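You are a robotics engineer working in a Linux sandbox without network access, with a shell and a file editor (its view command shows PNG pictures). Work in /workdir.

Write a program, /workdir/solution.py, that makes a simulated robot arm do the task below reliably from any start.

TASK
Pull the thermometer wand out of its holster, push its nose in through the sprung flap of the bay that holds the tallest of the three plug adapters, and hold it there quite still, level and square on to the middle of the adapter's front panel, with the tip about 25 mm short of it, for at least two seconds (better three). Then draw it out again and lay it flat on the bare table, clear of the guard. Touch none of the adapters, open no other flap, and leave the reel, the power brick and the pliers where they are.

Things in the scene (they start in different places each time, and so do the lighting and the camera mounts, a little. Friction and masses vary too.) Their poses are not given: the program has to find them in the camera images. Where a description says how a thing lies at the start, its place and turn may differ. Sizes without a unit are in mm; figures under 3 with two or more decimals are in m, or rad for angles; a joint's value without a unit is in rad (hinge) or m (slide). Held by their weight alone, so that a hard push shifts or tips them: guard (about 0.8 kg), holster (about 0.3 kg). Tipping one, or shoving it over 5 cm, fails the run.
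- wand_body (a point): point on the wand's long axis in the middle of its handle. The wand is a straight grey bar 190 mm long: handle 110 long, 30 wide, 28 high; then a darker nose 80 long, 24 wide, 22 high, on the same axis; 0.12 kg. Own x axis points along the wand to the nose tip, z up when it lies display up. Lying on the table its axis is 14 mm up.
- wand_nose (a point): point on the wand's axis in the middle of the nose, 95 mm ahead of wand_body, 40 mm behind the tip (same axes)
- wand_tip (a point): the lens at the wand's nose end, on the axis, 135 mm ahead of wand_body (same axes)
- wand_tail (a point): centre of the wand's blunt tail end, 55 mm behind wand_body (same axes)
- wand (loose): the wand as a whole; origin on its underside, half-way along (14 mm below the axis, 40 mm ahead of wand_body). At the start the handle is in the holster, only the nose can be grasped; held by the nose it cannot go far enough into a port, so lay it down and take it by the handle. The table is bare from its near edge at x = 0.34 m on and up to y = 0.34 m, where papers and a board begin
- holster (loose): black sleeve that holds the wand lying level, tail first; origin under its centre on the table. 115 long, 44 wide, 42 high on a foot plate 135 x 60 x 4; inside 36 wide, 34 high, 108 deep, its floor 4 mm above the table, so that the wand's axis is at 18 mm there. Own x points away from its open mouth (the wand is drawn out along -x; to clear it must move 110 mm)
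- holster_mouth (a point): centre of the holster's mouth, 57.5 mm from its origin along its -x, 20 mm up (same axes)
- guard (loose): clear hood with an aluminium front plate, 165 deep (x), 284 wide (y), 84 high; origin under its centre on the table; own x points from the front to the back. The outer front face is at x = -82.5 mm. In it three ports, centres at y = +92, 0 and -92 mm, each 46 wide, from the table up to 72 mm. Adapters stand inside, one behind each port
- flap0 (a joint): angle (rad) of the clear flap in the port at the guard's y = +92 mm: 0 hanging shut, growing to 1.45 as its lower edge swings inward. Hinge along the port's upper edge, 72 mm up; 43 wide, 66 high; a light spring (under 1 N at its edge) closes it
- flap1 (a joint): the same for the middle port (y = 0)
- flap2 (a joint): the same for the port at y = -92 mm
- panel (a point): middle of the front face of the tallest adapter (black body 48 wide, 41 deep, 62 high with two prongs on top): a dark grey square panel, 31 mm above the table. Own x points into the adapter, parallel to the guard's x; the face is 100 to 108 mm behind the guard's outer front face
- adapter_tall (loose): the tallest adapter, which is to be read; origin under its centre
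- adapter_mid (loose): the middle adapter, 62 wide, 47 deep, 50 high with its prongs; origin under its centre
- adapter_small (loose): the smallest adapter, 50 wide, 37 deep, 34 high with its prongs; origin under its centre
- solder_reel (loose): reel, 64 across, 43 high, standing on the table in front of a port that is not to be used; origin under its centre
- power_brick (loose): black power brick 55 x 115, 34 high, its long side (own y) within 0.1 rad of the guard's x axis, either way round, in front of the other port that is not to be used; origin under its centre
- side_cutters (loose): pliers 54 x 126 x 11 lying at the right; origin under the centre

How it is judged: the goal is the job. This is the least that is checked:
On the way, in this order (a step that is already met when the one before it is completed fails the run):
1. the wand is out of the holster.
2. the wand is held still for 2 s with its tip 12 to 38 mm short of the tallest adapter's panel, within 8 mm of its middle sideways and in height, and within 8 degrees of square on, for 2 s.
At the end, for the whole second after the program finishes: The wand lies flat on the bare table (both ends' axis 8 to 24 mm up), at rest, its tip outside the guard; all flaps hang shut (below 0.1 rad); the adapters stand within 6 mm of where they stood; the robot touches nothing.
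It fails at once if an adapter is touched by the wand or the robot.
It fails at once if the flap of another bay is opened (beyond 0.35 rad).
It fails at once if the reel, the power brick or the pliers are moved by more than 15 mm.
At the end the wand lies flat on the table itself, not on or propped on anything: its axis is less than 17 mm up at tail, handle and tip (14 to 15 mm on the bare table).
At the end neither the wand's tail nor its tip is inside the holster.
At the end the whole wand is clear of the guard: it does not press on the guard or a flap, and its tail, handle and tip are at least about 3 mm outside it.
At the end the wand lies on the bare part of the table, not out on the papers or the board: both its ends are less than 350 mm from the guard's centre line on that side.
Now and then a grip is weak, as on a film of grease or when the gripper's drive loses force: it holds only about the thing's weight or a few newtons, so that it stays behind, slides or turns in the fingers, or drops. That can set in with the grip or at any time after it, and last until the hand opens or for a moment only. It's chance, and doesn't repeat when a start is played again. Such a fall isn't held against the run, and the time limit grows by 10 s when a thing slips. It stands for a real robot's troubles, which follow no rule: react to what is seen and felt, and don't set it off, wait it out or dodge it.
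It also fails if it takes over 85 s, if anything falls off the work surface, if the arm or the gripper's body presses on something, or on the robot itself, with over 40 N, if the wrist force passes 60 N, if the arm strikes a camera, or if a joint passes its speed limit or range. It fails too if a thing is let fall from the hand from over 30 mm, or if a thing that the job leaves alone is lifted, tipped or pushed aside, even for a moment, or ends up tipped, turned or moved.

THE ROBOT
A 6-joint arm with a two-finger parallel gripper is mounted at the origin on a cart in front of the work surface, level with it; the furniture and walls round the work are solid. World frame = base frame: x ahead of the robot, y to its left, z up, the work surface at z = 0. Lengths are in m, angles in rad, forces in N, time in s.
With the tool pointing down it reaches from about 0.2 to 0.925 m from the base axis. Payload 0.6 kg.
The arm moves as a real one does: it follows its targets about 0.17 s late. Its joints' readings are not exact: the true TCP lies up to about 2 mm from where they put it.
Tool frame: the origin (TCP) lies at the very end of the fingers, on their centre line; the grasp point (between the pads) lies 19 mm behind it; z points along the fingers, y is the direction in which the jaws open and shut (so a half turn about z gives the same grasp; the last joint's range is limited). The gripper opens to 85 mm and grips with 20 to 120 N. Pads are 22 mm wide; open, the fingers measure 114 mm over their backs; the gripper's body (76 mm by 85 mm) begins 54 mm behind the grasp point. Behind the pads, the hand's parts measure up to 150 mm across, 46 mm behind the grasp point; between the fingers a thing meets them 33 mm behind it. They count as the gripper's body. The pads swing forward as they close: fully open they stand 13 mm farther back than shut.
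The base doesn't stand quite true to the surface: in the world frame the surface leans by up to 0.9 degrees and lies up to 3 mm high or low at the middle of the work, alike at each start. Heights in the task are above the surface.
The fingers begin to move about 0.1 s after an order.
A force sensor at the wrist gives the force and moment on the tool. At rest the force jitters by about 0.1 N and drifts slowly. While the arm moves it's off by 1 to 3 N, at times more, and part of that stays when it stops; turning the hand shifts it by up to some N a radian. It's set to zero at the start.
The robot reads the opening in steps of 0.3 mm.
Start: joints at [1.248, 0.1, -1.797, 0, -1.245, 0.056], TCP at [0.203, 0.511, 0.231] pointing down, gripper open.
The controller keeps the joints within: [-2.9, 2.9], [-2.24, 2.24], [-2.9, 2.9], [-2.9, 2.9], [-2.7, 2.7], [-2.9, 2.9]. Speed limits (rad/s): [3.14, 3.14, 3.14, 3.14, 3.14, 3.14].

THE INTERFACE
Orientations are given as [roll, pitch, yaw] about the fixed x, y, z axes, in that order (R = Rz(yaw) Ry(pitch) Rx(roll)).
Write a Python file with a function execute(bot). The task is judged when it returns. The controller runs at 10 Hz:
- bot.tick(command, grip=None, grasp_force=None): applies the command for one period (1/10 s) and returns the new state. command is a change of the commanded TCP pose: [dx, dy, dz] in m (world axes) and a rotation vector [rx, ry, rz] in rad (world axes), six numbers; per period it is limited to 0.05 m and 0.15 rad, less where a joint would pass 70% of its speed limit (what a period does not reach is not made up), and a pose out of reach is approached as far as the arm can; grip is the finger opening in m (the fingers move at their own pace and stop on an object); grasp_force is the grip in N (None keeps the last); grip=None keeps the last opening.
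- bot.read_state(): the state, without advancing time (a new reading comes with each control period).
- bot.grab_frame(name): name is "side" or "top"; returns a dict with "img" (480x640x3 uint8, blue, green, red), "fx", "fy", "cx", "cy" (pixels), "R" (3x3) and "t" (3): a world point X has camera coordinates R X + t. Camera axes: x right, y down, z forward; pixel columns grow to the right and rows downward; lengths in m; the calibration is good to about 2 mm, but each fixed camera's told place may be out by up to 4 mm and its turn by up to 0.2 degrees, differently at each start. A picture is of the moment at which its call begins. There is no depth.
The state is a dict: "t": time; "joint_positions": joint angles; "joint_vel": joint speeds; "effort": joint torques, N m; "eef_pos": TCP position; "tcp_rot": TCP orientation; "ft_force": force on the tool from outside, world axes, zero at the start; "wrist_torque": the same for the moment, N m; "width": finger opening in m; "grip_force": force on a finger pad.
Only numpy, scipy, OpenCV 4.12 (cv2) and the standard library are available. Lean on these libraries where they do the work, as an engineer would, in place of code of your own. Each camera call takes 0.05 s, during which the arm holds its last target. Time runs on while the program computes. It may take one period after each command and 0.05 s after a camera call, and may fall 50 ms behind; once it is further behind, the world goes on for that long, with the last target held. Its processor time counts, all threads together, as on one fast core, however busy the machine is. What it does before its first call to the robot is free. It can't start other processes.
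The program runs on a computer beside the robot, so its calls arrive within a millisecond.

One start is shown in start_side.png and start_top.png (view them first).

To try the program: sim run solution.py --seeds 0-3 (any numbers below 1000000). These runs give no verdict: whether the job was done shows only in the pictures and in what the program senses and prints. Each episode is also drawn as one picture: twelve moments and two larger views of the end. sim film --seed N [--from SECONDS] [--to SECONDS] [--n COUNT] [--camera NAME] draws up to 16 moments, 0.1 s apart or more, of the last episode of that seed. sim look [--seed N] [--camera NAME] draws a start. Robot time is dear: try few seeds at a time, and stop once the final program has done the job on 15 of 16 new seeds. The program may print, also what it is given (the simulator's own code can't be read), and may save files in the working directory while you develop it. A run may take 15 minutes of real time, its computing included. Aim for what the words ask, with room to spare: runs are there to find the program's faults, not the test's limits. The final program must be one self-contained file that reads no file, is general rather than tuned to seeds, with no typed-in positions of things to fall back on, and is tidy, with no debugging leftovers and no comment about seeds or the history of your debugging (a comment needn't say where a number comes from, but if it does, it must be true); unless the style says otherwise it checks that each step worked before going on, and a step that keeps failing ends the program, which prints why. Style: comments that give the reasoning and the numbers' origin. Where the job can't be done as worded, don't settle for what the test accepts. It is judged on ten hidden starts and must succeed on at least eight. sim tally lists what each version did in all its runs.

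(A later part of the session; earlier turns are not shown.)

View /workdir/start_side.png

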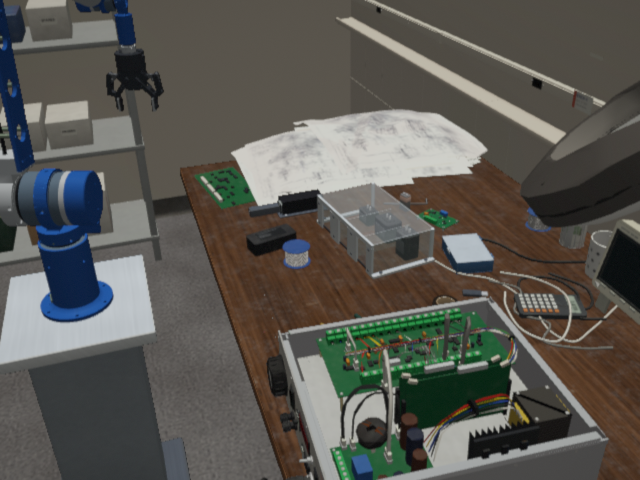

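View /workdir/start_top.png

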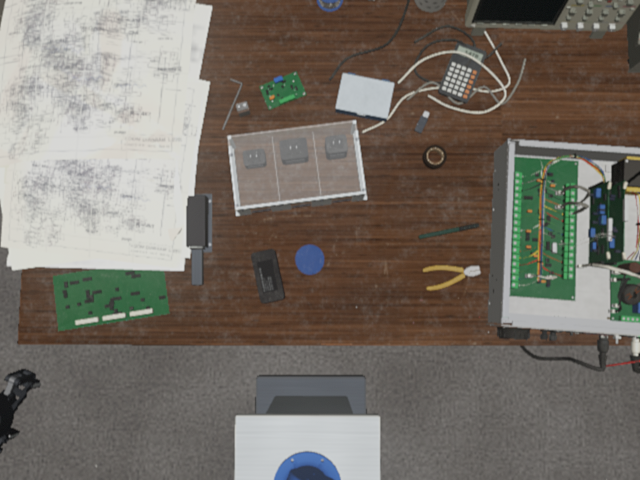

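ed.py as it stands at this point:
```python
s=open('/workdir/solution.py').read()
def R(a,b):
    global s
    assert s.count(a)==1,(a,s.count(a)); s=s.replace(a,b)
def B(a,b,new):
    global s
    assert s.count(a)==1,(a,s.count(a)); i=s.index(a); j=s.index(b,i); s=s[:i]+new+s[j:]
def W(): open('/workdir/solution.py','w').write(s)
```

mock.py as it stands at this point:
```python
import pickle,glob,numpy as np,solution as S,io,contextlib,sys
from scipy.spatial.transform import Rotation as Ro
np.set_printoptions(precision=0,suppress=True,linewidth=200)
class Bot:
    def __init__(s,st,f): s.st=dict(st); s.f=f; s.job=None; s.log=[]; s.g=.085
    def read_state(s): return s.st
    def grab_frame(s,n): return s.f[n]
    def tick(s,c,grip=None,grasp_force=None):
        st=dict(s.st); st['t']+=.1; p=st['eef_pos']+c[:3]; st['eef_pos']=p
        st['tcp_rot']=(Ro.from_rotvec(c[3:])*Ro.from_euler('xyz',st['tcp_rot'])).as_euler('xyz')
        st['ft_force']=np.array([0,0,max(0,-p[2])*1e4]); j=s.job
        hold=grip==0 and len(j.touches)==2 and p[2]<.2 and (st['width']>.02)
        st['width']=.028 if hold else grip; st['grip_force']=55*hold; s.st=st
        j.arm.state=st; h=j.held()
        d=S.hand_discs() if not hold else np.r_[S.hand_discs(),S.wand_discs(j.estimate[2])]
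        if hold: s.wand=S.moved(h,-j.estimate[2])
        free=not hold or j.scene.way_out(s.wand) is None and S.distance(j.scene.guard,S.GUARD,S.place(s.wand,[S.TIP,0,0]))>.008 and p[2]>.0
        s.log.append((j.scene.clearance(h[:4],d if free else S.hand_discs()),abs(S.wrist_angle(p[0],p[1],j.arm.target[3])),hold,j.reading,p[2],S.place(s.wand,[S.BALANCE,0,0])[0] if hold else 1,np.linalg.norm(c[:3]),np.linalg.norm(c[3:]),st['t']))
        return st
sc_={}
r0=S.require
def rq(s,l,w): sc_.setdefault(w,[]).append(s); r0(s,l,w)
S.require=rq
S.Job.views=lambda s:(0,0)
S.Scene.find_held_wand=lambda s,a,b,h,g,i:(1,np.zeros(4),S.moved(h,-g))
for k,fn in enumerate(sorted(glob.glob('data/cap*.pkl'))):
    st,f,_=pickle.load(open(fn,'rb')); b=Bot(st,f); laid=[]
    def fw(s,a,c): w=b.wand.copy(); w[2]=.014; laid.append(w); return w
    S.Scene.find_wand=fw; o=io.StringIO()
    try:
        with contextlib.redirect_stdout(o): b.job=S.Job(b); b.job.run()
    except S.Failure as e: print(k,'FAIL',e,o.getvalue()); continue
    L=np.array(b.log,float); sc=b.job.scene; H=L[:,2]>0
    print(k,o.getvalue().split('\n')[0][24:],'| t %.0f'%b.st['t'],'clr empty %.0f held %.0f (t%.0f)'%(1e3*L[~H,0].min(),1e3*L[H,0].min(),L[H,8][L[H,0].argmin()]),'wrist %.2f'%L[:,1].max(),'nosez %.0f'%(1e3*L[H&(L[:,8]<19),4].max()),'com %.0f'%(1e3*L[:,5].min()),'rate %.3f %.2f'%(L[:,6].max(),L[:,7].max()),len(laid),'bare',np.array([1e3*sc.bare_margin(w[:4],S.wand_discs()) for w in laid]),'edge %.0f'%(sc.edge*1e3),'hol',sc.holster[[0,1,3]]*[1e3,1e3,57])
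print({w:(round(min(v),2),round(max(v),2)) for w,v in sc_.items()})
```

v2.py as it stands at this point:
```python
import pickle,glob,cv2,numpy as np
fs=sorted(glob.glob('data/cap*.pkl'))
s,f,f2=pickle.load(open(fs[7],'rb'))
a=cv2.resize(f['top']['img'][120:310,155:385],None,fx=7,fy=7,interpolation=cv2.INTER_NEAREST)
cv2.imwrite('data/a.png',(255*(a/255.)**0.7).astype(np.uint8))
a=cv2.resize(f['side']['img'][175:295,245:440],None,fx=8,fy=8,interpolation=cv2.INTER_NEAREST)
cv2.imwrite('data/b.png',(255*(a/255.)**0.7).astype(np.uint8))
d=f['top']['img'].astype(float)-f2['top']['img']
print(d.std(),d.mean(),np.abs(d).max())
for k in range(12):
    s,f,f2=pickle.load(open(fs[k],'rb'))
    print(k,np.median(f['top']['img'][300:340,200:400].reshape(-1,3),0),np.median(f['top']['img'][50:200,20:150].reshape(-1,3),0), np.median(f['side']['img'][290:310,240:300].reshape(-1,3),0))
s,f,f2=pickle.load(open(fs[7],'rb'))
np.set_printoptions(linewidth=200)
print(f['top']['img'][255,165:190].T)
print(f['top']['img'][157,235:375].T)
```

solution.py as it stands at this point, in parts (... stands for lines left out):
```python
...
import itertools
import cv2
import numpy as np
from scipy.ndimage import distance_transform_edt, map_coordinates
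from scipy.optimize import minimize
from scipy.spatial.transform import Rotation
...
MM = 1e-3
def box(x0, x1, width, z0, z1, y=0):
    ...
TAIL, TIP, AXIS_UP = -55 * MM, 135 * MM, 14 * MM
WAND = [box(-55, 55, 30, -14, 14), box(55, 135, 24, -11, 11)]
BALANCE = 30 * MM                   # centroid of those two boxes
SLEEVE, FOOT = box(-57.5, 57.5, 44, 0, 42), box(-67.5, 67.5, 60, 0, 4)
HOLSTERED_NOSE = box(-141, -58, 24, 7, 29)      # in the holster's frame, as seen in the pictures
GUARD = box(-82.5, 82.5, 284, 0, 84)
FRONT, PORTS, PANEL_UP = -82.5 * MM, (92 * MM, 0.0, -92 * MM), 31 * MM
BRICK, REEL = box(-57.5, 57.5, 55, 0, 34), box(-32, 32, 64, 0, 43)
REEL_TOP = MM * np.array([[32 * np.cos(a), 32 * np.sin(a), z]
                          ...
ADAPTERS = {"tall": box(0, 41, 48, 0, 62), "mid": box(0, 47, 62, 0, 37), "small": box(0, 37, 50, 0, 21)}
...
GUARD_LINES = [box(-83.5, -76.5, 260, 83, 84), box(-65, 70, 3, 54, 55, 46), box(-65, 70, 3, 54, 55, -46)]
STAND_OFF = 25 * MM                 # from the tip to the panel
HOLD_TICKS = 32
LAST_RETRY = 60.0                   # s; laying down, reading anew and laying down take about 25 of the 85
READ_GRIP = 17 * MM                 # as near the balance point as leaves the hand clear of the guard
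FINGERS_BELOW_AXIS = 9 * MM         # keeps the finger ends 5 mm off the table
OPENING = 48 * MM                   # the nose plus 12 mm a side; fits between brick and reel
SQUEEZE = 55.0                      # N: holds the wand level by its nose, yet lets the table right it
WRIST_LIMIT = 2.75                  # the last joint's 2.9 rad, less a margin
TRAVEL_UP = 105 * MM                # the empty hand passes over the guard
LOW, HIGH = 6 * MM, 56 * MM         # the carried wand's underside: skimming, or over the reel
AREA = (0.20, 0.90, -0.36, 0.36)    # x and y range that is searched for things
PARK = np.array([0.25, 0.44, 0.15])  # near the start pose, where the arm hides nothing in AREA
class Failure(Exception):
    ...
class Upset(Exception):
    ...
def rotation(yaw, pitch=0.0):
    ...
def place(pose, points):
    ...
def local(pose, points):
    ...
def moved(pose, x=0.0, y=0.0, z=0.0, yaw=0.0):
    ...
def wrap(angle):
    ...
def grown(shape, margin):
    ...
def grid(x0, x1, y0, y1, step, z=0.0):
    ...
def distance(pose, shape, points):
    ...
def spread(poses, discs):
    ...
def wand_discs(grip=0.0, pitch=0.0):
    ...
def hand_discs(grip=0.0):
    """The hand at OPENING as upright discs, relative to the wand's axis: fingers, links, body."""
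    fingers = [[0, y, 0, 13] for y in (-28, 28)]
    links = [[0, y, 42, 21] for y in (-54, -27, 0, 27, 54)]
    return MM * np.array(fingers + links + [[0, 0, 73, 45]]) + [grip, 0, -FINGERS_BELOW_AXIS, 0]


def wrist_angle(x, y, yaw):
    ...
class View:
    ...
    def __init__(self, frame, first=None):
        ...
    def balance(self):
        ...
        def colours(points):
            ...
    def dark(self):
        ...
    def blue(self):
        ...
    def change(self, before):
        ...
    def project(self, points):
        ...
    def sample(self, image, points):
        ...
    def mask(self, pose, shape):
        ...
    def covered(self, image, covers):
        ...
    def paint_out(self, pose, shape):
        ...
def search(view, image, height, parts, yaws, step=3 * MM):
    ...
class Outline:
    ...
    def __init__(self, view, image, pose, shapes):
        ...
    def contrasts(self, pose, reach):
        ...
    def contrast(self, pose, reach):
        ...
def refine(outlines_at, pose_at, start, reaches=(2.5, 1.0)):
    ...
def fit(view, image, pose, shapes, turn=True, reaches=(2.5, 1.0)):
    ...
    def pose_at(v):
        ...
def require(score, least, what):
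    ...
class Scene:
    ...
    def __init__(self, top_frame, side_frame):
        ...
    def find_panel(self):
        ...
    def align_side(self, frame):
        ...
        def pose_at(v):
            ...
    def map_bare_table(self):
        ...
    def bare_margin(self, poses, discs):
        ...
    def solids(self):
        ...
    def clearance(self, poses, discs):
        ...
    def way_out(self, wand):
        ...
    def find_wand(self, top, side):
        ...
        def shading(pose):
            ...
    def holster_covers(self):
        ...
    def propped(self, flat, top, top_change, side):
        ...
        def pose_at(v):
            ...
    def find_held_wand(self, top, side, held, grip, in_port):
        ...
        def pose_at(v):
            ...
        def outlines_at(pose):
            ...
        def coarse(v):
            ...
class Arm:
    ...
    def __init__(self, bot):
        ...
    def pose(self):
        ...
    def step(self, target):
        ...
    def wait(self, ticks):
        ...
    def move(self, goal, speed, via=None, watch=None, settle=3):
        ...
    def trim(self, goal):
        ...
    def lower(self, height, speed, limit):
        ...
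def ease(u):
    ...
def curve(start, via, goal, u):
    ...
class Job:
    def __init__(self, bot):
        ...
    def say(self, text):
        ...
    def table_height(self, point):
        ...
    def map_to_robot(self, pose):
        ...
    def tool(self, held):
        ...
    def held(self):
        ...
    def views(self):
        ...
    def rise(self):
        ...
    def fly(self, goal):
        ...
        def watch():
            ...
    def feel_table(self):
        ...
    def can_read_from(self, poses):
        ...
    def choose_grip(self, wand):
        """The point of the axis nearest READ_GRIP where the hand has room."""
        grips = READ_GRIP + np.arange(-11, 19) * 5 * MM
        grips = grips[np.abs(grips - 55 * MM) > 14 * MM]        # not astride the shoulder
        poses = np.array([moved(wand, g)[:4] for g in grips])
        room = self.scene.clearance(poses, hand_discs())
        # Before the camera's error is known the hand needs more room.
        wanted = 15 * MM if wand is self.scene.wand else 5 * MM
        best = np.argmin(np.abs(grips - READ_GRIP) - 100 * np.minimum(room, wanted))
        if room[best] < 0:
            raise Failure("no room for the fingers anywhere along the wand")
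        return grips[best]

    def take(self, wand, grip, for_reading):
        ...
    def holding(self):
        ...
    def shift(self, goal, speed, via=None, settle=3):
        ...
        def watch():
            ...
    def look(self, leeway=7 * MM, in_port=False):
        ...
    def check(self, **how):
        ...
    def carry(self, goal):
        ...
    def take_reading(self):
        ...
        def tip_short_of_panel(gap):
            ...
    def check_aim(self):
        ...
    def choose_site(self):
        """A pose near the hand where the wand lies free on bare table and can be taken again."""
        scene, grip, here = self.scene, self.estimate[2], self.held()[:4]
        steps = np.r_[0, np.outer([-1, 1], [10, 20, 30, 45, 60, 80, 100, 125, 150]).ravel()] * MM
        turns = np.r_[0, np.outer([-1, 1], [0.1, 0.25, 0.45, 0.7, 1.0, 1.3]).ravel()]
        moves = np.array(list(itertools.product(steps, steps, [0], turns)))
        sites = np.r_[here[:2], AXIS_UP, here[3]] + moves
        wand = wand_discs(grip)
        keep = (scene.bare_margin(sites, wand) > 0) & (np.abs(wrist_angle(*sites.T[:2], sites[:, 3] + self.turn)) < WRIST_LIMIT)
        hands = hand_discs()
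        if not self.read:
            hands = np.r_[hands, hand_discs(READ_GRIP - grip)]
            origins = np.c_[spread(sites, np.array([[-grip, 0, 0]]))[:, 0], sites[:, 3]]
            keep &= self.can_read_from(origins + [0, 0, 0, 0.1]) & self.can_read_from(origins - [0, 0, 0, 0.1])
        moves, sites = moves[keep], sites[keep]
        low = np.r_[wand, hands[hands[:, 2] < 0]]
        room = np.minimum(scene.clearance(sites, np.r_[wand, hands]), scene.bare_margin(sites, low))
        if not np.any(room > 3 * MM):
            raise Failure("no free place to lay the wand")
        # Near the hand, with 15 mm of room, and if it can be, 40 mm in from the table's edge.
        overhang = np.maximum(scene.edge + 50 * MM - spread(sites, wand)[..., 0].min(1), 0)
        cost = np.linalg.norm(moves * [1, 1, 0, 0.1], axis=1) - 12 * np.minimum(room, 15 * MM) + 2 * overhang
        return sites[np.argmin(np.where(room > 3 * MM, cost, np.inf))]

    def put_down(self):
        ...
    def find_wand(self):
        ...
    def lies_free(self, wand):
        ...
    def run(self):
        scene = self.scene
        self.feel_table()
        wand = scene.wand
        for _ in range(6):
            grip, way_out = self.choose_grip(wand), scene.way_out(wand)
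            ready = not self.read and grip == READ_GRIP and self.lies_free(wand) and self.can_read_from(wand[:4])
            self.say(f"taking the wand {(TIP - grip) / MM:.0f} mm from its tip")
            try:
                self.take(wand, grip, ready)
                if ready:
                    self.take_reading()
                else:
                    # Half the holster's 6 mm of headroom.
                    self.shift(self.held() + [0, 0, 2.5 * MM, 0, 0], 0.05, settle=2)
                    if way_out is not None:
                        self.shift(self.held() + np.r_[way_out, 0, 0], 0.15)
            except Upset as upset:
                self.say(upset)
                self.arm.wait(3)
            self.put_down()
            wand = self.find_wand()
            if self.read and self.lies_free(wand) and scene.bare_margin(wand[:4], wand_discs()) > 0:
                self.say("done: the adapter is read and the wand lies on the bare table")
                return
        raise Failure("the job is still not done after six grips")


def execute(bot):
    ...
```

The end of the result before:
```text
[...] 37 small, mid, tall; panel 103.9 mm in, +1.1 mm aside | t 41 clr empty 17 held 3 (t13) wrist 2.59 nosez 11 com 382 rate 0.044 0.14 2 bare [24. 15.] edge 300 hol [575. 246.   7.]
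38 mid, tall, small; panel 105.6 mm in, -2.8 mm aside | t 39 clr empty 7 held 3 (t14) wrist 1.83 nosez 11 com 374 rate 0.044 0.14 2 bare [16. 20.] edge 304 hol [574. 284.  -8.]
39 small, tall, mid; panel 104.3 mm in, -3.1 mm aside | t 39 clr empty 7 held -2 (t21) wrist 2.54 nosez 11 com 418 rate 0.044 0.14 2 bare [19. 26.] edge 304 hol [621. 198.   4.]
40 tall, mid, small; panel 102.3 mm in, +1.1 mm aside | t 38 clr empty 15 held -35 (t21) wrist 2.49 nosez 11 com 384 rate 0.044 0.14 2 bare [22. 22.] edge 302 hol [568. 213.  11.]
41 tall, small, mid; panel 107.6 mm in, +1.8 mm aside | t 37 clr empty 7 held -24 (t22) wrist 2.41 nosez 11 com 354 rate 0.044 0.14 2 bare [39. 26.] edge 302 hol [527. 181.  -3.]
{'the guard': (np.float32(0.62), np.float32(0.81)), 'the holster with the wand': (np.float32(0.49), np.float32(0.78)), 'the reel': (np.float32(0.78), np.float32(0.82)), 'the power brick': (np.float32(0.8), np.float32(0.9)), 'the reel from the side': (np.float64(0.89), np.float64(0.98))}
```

```bash
cd /workdir; cat > e4.py <<'E'
import ed; from ed import R,B,W
R('''        steps = np.r_[0, np.outer([-1, 1], [10, 20, 30, 45, 60, 80, 100, 125, 150]).ravel()] * MM
        turns = np.r_[0, np.outer([-1, 1], [0.1, 0.25, 0.45, 0.7, 1.0, 1.3]).ravel()]
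        moves = np.array(list(itertools.product(steps, steps, [0], turns)))
''','''        turns = np.r_[0, np.outer([-1, 1], [0.1, 0.2, 0.35, 0.5, 0.7, 1.0, 1.3]).ravel()]
        moves = np.stack(np.meshgrid(np.arange(-15, 26) * 10 * MM, np.arange(-40, 21) * 10 * MM, 0, turns), -1).reshape(-1, 4)
''')
R('''        keep = (scene.bare_margin(sites, wand) > 0) & (np.abs(wrist_angle(*sites.T[:2], sites[:, 3] + self.turn)) < WRIST_LIMIT)
''','''        keep = scene.bare_margin(sites, wand[::2]) > 0
        keep &= np.abs(wrist_angle(*sites.T[:2], sites[:, 3] + self.turn)) < WRIST_LIMIT
        keep &= spread(sites, wand[[0, -1]])[..., 0].max(1) < scene.guard[0]
''')
R('''grip == READ_GRIP and self''','''grip < READ_GRIP + 6 * MM and self''')
W()
E
python3 e4.py
python3 - <<'E'
s=open('/workdir/mock.py').read()
s=s.replace("if hold: s.wand=","s.n=getattr(s,'n',0)+1 if hold else 0\n        if s.n<=4: d=S.hand_discs()\n        if hold: s.wand=")
s=s.replace("'clr empty %.0f held","'clr empty %.0f (t%.0f) held").replace("(1e3*L[~H,0].min(),","(1e3*L[~H,0].min(),L[~H,8][L[~H,0].argmin()],")
s=s.replace("    L=np.array","    IM.append(pic(b,laid,k))\n    L=np.array").replace("sc_={}","""sc_={};IM=[]
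import cv2,time
_cs=S.Job.choose_site;TS=[]
def cs(s):
    t=time.process_time(); r=_cs(s); TS.append(time.process_time()-t); return r
S.Job.choose_site=cs
def pic(b,laid,k):
    v=b.job.scene.top; im=b.f['top']['img'].copy()
    for w in laid:
        for sh in S.WAND: cv2.polylines(im,[cv2.convexHull(np.int32(np.round(v.project(S.place(w,sh)))))],True,(0,255,255))
    for p in b.path: cv2.circle(im,tuple(np.int32(v.project(p))),0,(0,0,255))
    im=im[150:380,140:450].copy(); cv2.putText(im,str(k),(5,15),0,.5,(255,0,0),2); return im
""").replace("s.log=[];","s.log=[];s.path=[];").replace("        return st\n","        if s.n>4: s.path.append(S.place(s.wand,[S.TIP,0,0]))\n        return st\n")
s+="print(max(TS)); IM+=[IM[0]*0]*6; cv2.imwrite('data/a.png',np.vstack([np.hstack(IM[i:i+6]) for i in range(0,42,6)]))\n"
s=s.replace("o.getvalue().split('\\n')[0][24:],'| t","'| t")
open('/workdir/mock.py','w').write(s)
E
OMP_NUM_THREADS=1 python3 mock.py
```

View /workdir/data/a.png

```text
0 | t 37 clr empty 7 (t4) held 3 (t12) wrist 2.63 nosez 11 com 452 rate 0.045 0.14 2 bare [22. 27.] edge 300 hol [649. 167.   9.]
1 | t 40 clr empty 7 (t4) held 3 (t13) wrist 2.32 nosez 11 com 385 rate 0.045 0.14 2 bare [18. 17.] edge 306 hol [620. 235.  -6.]
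2 | t 39 clr empty 7 (t4) held 3 (t13) wrist 2.12 nosez 11 com 378 rate 0.044 0.14 2 bare [15. 44.] edge 306 hol [576. 185.   7.]
3 | t 41 clr empty 15 (t3) held 3 (t14) wrist 2.45 nosez 11 com 391 rate 0.045 0.14 2 bare [23. 15.] edge 304 hol [577. 252.   6.]
4 | t 37 clr empty 7 (t4) held 3 (t12) wrist 2.60 nosez 11 com 384 rate 0.044 0.14 2 bare [18. 25.] edge 300 hol [561. 238.  13.]
5 | t 39 clr empty 7 (t5) held 3 (t13) wrist 2.44 nosez 11 com 380 rate 0.044 0.14 2 bare [19. 37.] edge 304 hol [563. 216.   3.]
6 | t 39 clr empty 2 (t36) held 2 (t36) wrist 2.56 nosez 11 com 367 rate 0.044 0.14 2 bare [19. 25.] edge 302 hol [571. 153.   1.]
7 | t 39 clr empty 15 (t37) held 3 (t14) wrist 2.21 nosez 11 com 408 rate 0.045 0.14 2 bare [27. 41.] edge 302 hol [597. 255.  -4.]
8 | t 40 clr empty 5 (t23) held 3 (t13) wrist 2.12 nosez 60 com 333 rate 0.043 0.14 2 bare [15. 18.] edge 302 hol [495. 241.  -5.]
9 | t 38 clr empty 15 (t36) held 3 (t13) wrist 2.23 nosez 11 com 354 rate 0.044 0.14 2 bare [36. 46.] edge 308 hol [527. 187.   2.]
10 | t 41 clr empty 11 (t38) held 3 (t13) wrist 2.60 nosez 11 com 434 rate 0.044 0.14 2 bare [17. 21.] edge 304 hol [636. 217.   5.]
11 | t 41 clr empty 7 (t5) held 3 (t13) wrist 2.54 nosez 11 com 367 rate 0.044 0.14 2 bare [18. 17.] edge 298 hol [545. 247.  12.]
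12 | t 38 clr empty 16 (t9) held 3 (t12) wrist 2.58 nosez 11 com 382 rate 0.043 0.14 2 bare [18. 18.] edge 304 hol [620. 228.   2.]
13 | t 39 clr empty 2 (t36) held 2 (t36) wrist 2.62 nosez 11 com 355 rate 0.045 0.14 2 bare [14.  9.] edge 308 hol [532. 264.  -2.]
14 | t 39 clr empty 7 (t4) held 3 (t13) wrist 1.88 nosez 11 com 339 rate 0.045 0.14 2 bare [23. 30.] edge 302 hol [525. 173.  -2.]
15 | t 40 clr empty 16 (t16) held 3 (t14) wrist 2.64 nosez 11 com 382 rate 0.044 0.14 2 bare [44. 28.] edge 304 hol [602. 156.  13.]
16 | t 38 clr empty 11 (t36) held 3 (t13) wrist 2.09 nosez 11 com 360 rate 0.045 0.14 2 bare [15. 21.] edge 298 hol [544. 263.  -0.]
17 | t 40 clr empty 7 (t5) held 3 (t13) wrist 2.62 nosez 11 com 382 rate 0.044 0.14 2 bare [19. 19.] edge 306 hol [615. 184.   5.]
18 | t 39 clr empty 7 (t4) held 3 (t13) wrist 2.59 nosez 11 com 357 rate 0.044 0.14 2 bare [15. 21.] edge 302 hol [536. 252.  -4.]
19 | t 38 clr empty 15 (t36) held 3 (t13) wrist 2.06 nosez 11 com 341 rate 0.044 0.14 2 bare [33. 22.] edge 300 hol [515. 193.  -5.]
20 | t 38 clr empty 15 (t3) held 3 (t12) wrist 2.57 nosez 11 com 430 rate 0.044 0.14 2 bare [16. 38.] edge 304 hol [638. 152.  -5.]
21 | t 38 clr empty 18 (t10) held 3 (t12) wrist 2.63 nosez 11 com 391 rate 0.043 0.14 2 bare [16. 19.] edge 304 hol [633. 216.   3.]
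22 | t 40 clr empty 7 (t4) held 3 (t13) wrist 1.80 nosez 11 com 350 rate 0.045 0.14 2 bare [21.  9.] edge 296 hol [534. 209.  -8.]
23 | t 41 clr empty 14 (t3) held 3 (t14) wrist 2.49 nosez 11 com 344 rate 0.045 0.14 2 bare [21. 20.] edge 302 hol [521. 217.   9.]
24 | t 40 clr empty 14 (t21) held 3 (t13) wrist 2.38 nosez 11 com 382 rate 0.045 0.14 2 bare [26. 26.] edge 306 hol [577. 195.  10.]
25 | t 38 clr empty 9 (t4) held 3 (t13) wrist 2.28 nosez 11 com 437 rate 0.043 0.14 2 bare [32. 15.] edge 306 hol [620. 254. -14.]
26 | t 39 clr empty 7 (t5) held 3 (t13) wrist 2.47 nosez 11 com 397 rate 0.043 0.14 2 bare [19. 17.] edge 298 hol [591. 147.  -1.]
27 | t 40 clr empty 15 (t37) held 3 (t14) wrist 2.54 nosez 11 com 369 rate 0.045 0.14 2 bare [17. 26.] edge 300 hol [625. 163.  -5.]
28 | t 40 clr empty 7 (t5) held 3 (t13) wrist 2.64 nosez 11 com 386 rate 0.044 0.14 2 bare [24. 27.] edge 304 hol [591. 156.   1.]
29 | t 38 clr empty 16 (t36) held 3 (t12) wrist 2.54 nosez 11 com 370 rate 0.043 0.14 2 bare [23. 20.] edge 300 hol [550. 224.   9.]
30 | t 40 clr empty 16 (t37) held 3 (t14) wrist 2.63 nosez 11 com 397 rate 0.044 0.14 2 bare [18. 50.] edge 304 hol [623. 209.   3.]
31 | t 38 clr empty 15 (t36) held 3 (t12) wrist 2.41 nosez 11 com 392 rate 0.044 0.14 2 bare [24. 30.] edge 304 hol [574. 274.   6.]
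32 FAIL the job is still not done after six grips adapters from the left: small, tall, mid; panel 108.2 mm in, +0.6 mm aside
  8.4 s  table at -0.7 and -0.7 mm
  8.4 s  taking the wand 43 mm from its tip
 21.6 s  taking the wand 63 mm from its tip
 31.5 s  taking the wand 63 mm from its tip
 41.4 s  taking the wand 63 mm from its tip
 51.3 s  taking the wand 63 mm from its tip
 61.2 s  taking the wand 63 mm from its tip

33 | t 40 clr empty 11 (t15) held 3 (t13) wrist 2.39 nosez 11 com 400 rate 0.045 0.14 2 bare [19. 19.] edge 296 hol [590. 187.  -0.]
34 | t 41 clr empty 16 (t38) held 3 (t13) wrist 2.60 nosez 11 com 422 rate 0.045 0.14 2 bare [18. 24.] edge 300 hol [636. 185.   3.]
35 | t 37 clr empty 7 (t4) held 3 (t12) wrist 2.59 nosez 11 com 460 rate 0.044 0.14 2 bare [21. 25.] edge 306 hol [638. 230.  11.]
36 | t 41 clr empty 7 (t5) held 3 (t14) wrist 2.24 nosez 11 com 371 rate 0.045 0.14 2 bare [34. 21.] edge 308 hol [547. 251.   9.]
37 | t 41 clr empty 17 (t11) held 3 (t13) wrist 2.63 nosez 11 com 382 rate 0.044 0.14 2 bare [18. 20.] edge 300 hol [575. 246.   7.]
38 | t 39 clr empty 7 (t5) held 3 (t14) wrist 1.83 nosez 11 com 374 rate 0.044 0.14 2 bare [16. 24.] edge 304 hol [574. 284.  -8.]
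39 | t 39 clr empty 7 (t4) held 3 (t13) wrist 2.58 nosez 11 com 429 rate 0.044 0.14 2 bare [17. 33.] edge 304 hol [621. 198.   4.]
40 | t 38 clr empty 16 (t3) held 3 (t12) wrist 2.62 nosez 11 com 388 rate 0.044 0.14 2 bare [21. 18.] edge 302 hol [568. 213.  11.]
41 | t 37 clr empty 7 (t4) held 3 (t12) wrist 2.14 nosez 11 com 353 rate 0.044 0.14 2 bare [39. 26.] edge 302 hol [527. 181.  -3.]
{'the guard': (np.float32(0.62), np.float32(0.81)), 'the holster with the wand': (np.float32(0.49), np.float32(0.78)), 'the reel': (np.float32(0.78), np.float32(0.82)), 'the power brick': (np.float32(0.8), np.float32(0.9)), 'the reel from the side': (np.float64(0.89), np.float64(0.98))}
0.08511341600000222
```

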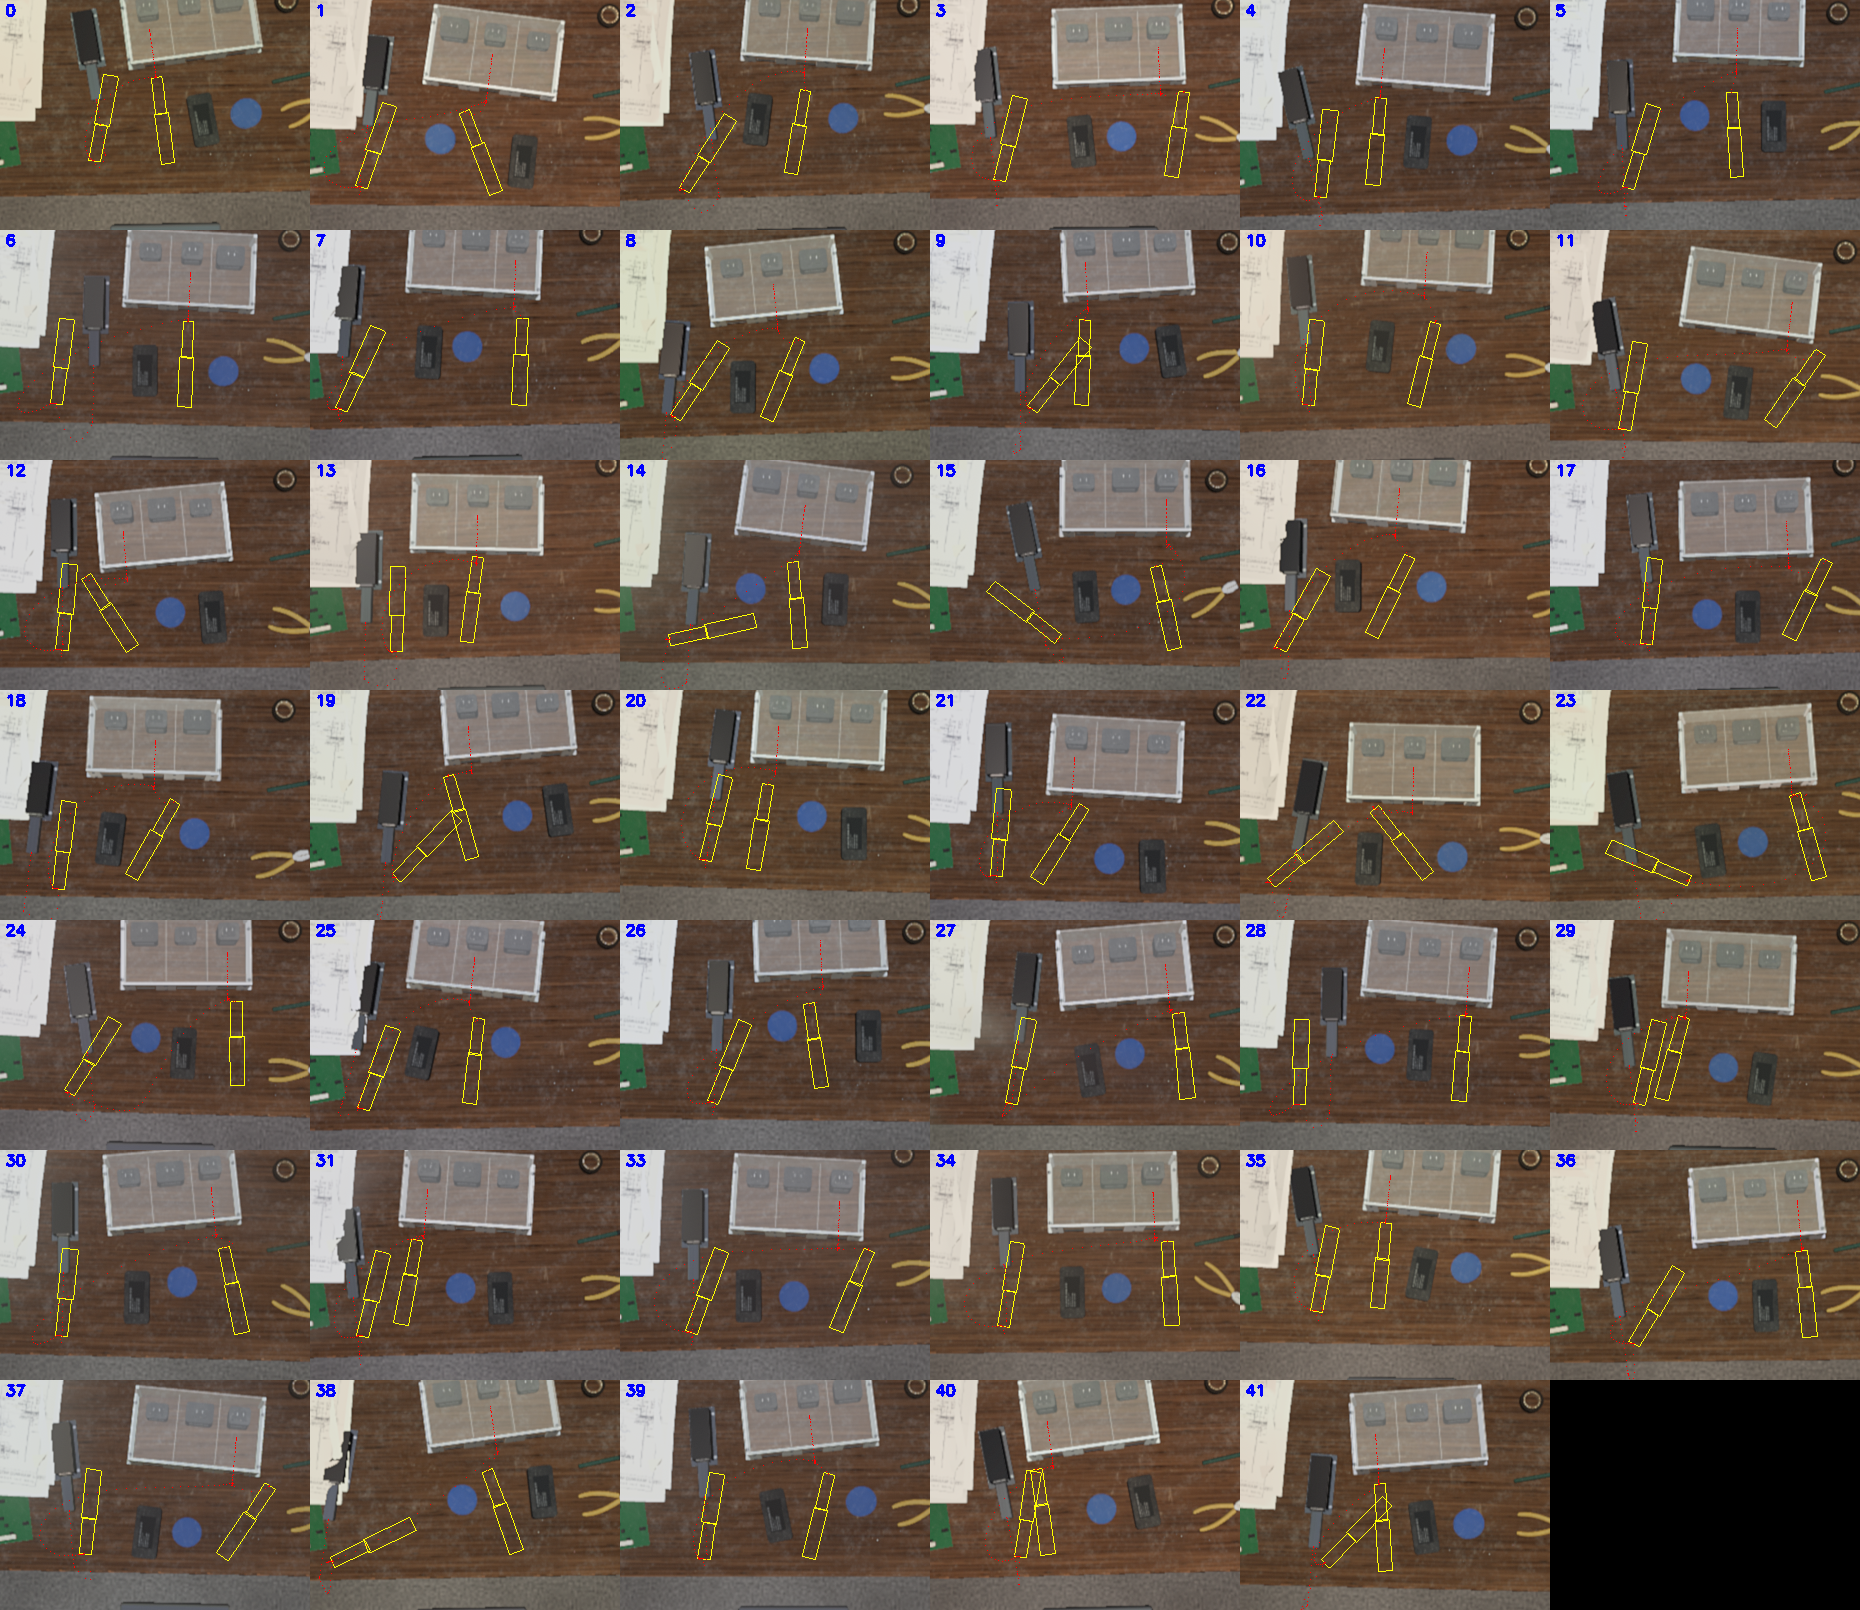

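```bash
cd /workdir; cat > e5.py <<'E'
import ed; from ed import R,B,W
R('''    links = [[0, y, 42, 21] for y in (-54, -27, 0, 27, 54)]
''','''    links = [[0, y, 42, 20] for y in (-35, -17, 0, 17, 35)] + [[0, y, 58, 21] for y in (-54, 54)]
''')
R('wand else 5 * MM','wand else 3 * MM')
ed.s=ed.s.replace('room > 3 * MM','room > 6 * MM')
W()
E
python3 e5.py; cat > hv.py <<'E'
import pickle,glob,numpy as np,solution as S,cv2,sys
fs=sorted(glob.glob('data/cap*.pkl')); rows=[]
for k in map(int,sys.argv[1:]):
    st,f,_=pickle.load(open(fs[k],'rb')); sc=S.Scene(f['top'],f['side']); row=[]
    for n,v in(('top',sc.top),('side',sc.side)):
        c=v.project(S.place(sc.holster,[-.04,0,.02])).astype(int)-60
        im=cv2.resize((255*(f[n]['img'][c[1]:c[1]+120,c[0]:c[0]+120]/255)**.7).astype(np.uint8),None,fx=4,fy=4,interpolation=cv2.INTER_CUBIC)
        o=S.Outline(v,None,sc.holster,[S.HOLSTERED_NOSE,S.SLEEVE,S.FOOT])
        for q in v.project(S.place(sc.holster,o.points)): cv2.circle(im,tuple(np.round((q-c+.5)*4-.5).astype(int)),1,(0,0,255),-1)
        row.append(im)
    rows.append(np.vstack(row)); print(sc.holster)
cv2.imwrite('data/b.png',np.hstack(rows))
E
python3 hv.py 25 31 38 32;  OMP_NUM_THREADS=1 python3 mock.py | cut -c1-130
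```

View /workdir/data/b.png

```text
adapters from the left: small, tall, mid; panel 105.3 mm in, +1.7 mm aside
[ 0.62007947  0.25402447  0.         -0.2426629   0.        ]
adapters from the left: tall, mid, small; panel 107.6 mm in, -2.6 mm aside
[0.57388568 0.27375593 0.         0.10406566 0.        ]
adapters from the left: mid, tall, small; panel 105.6 mm in, -2.8 mm aside
[ 0.57397689  0.28408236  0.         -0.14047685  0.        ]
adapters from the left: small, tall, mid; panel 108.2 mm in, +0.6 mm aside
[0.49122974 0.26265634 0.         0.12177715 0.        ]
0 | t 37 clr empty 15 (t3) held 3 (t12) wrist 2.63 nosez 11 com 452 rate 0.044 0.14 2 bare [22. 25.] edge 300 hol [649. 167.   9.]
1 | t 39 clr empty 11 (t37) held 3 (t13) wrist 2.32 nosez 11 com 385 rate 0.044 0.14 2 bare [18. 22.] edge 306 hol [620. 235.  -6.
2 | t 39 clr empty 13 (t5) held 3 (t13) wrist 2.12 nosez 11 com 378 rate 0.045 0.14 2 bare [15. 35.] edge 306 hol [576. 185.   7.]
3 | t 41 clr empty 14 (t5) held 3 (t14) wrist 2.45 nosez 11 com 391 rate 0.044 0.14 2 bare [23. 15.] edge 304 hol [577. 252.   6.]
4 | t 37 clr empty 16 (t35) held 3 (t12) wrist 2.60 nosez 11 com 384 rate 0.044 0.14 2 bare [18. 28.] edge 300 hol [561. 238.  13.
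5 | t 39 clr empty 7 (t5) held 3 (t13) wrist 2.61 nosez 11 com 366 rate 0.045 0.14 2 bare [20. 20.] edge 304 hol [563. 216.   3.]
6 | t 40 clr empty 10 (t38) held 3 (t13) wrist 2.12 nosez 11 com 386 rate 0.044 0.14 2 bare [17. 14.] edge 302 hol [571. 153.   1.
7 | t 39 clr empty 14 (t5) held 3 (t13) wrist 2.21 nosez 11 com 408 rate 0.044 0.14 2 bare [27. 25.] edge 302 hol [597. 255.  -4.]
8 | t 40 clr empty 9 (t22) held 3 (t13) wrist 2.14 nosez 60 com 333 rate 0.045 0.14 2 bare [12. 24.] edge 302 hol [495. 241.  -5.]
9 | t 39 clr empty 14 (t4) held 3 (t13) wrist 2.42 nosez 11 com 356 rate 0.045 0.14 2 bare [40. 26.] edge 308 hol [527. 187.   2.]
10 | t 39 clr empty 11 (t36) held 3 (t13) wrist 2.60 nosez 11 com 449 rate 0.045 0.14 2 bare [17. 29.] edge 304 hol [636. 217.   5
11 | t 41 clr empty 17 (t11) held 3 (t13) wrist 2.69 nosez 11 com 364 rate 0.045 0.14 2 bare [26. 16.] edge 298 hol [545. 247.  12
12 | t 38 clr empty 14 (t4) held 3 (t12) wrist 2.58 nosez 11 com 382 rate 0.045 0.14 2 bare [18. 18.] edge 304 hol [620. 228.   2.
13 | t 38 clr empty 7 (t4) held 3 (t13) wrist 1.86 nosez 11 com 351 rate 0.044 0.14 2 bare [13. 19.] edge 308 hol [532. 264.  -2.]
14 | t 39 clr empty 8 (t4) held 3 (t13) wrist 1.68 nosez 11 com 347 rate 0.044 0.14 2 bare [23. 25.] edge 302 hol [525. 173.  -2.]
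15 | t 41 clr empty 14 (t5) held 3 (t13) wrist 2.56 nosez 11 com 402 rate 0.044 0.14 2 bare [16. 28.] edge 304 hol [602. 156.  13.
16 | t 38 clr empty 11 (t36) held 3 (t13) wrist 2.27 nosez 11 com 362 rate 0.044 0.14 2 bare [13. 28.] edge 298 hol [544. 263.  -0
17 | t 39 clr empty 13 (t11) held 3 (t13) wrist 2.50 nosez 11 com 382 rate 0.045 0.14 2 bare [18. 19.] edge 306 hol [615. 184.   5
18 | t 38 clr empty 9 (t4) held 3 (t13) wrist 1.85 nosez 11 com 355 rate 0.043 0.14 2 bare [22. 28.] edge 302 hol [536. 252.  -4.]
19 | t 38 clr empty 14 (t4) held 3 (t13) wrist 2.25 nosez 11 com 343 rate 0.044 0.14 2 bare [36. 25.] edge 300 hol [515. 193.  -5.
20 | t 38 clr empty 14 (t4) held 3 (t12) wrist 2.57 nosez 11 com 445 rate 0.043 0.14 2 bare [16. 25.] edge 304 hol [638. 152.  -5.
21 | t 39 clr empty 14 (t4) held 3 (t12) wrist 2.63 nosez 11 com 403 rate 0.044 0.14 2 bare [16. 19.] edge 304 hol [633. 216.   3.
22 | t 38 clr empty 7 (t4) held 3 (t13) wrist 1.83 nosez 11 com 353 rate 0.044 0.14 2 bare [29. 15.] edge 296 hol [534. 209.  -8.]
23 | t 40 clr empty 14 (t5) held 3 (t14) wrist 2.25 nosez 11 com 349 rate 0.044 0.14 2 bare [26. 19.] edge 302 hol [521. 217.   9.
24 | t 40 clr empty 17 (t3) held 3 (t13) wrist 2.58 nosez 11 com 384 rate 0.044 0.14 2 bare [18. 28.] edge 306 hol [577. 195.  10.
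25 | t 38 clr empty 7 (t4) held 3 (t13) wrist 2.28 nosez 11 com 437 rate 0.044 0.14 2 bare [32. 36.] edge 306 hol [620. 254. -14.]
26 | t 39 clr empty 10 (t4) held 3 (t13) wrist 2.47 nosez 11 com 397 rate 0.044 0.14 2 bare [19. 32.] edge 298 hol [591. 147.  -1.
27 | t 39 clr empty 14 (t5) held 3 (t14) wrist 2.54 nosez 11 com 369 rate 0.044 0.14 2 bare [17. 26.] edge 300 hol [625. 163.  -5.
28 | t 40 clr empty 15 (t9) held 3 (t13) wrist 2.64 nosez 11 com 386 rate 0.044 0.14 2 bare [24. 26.] edge 304 hol [591. 156.   1.
29 | t 39 clr empty 14 (t4) held 3 (t12) wrist 2.55 nosez 11 com 372 rate 0.044 0.14 2 bare [19. 18.] edge 300 hol [550. 224.   9.
30 | t 40 clr empty 14 (t5) held 3 (t13) wrist 2.63 nosez 11 com 397 rate 0.045 0.14 2 bare [18. 29.] edge 304 hol [623. 209.   3.
31 | t 38 clr empty 14 (t4) held 3 (t12) wrist 2.41 nosez 11 com 392 rate 0.044 0.14 2 bare [24. 28.] edge 304 hol [574. 274.   6.
32 | t 42 clr empty 6 (t18) held 3 (t13) wrist 2.64 nosez 60 com 330 rate 0.045 0.14 2 bare [15. 17.] edge 304 hol [491. 263.   7.
33 | t 40 clr empty 14 (t5) held 3 (t13) wrist 2.22 nosez 11 com 399 rate 0.044 0.14 2 bare [24. 20.] edge 296 hol [590. 187.  -0.
34 | t 41 clr empty 14 (t5) held 3 (t13) wrist 2.60 nosez 11 com 422 rate 0.045 0.14 2 bare [18. 25.] edge 300 hol [636. 185.   3.
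35 | t 37 clr empty 16 (t35) held 3 (t12) wrist 2.59 nosez 11 com 460 rate 0.043 0.14 2 bare [21. 26.] edge 306 hol [638. 230.  11
36 | t 41 clr empty 11 (t38) held 3 (t14) wrist 2.55 nosez 11 com 373 rate 0.044 0.14 2 bare [30. 21.] edge 308 hol [547. 251.   9
37 | t 41 clr empty 14 (t5) held 3 (t13) wrist 2.63 nosez 11 com 382 rate 0.045 0.14 2 bare [18. 16.] edge 300 hol [575. 246.   7.
38 | t 39 clr empty 7 (t5) held 3 (t13) wrist 1.83 nosez 11 com 374 rate 0.045 0.14 2 bare [16. 20.] edge 304 hol [574. 284.  -8.]
39 | t 39 clr empty 14 (t5) held 3 (t13) wrist 2.58 nosez 11 com 418 rate 0.045 0.14 2 bare [17. 24.] edge 304 hol [621. 198.   4.
40 | t 38 clr empty 14 (t4) held 3 (t12) wrist 2.62 nosez 11 com 388 rate 0.044 0.14 2 bare [21. 22.] edge 302 hol [568. 213.  11.
41 | t 38 clr empty 17 (t10) held 3 (t12) wrist 2.32 nosez 11 com 352 rate 0.043 0.14 2 bare [39. 25.] edge 302 hol [527. 181.  -3
{'the guard': (np.float32(0.62), np.float32(0.81)), 'the holster with the wand': (np.float32(0.49), np.float32(0.78)), 'the reel':
0.07865988300000026
```

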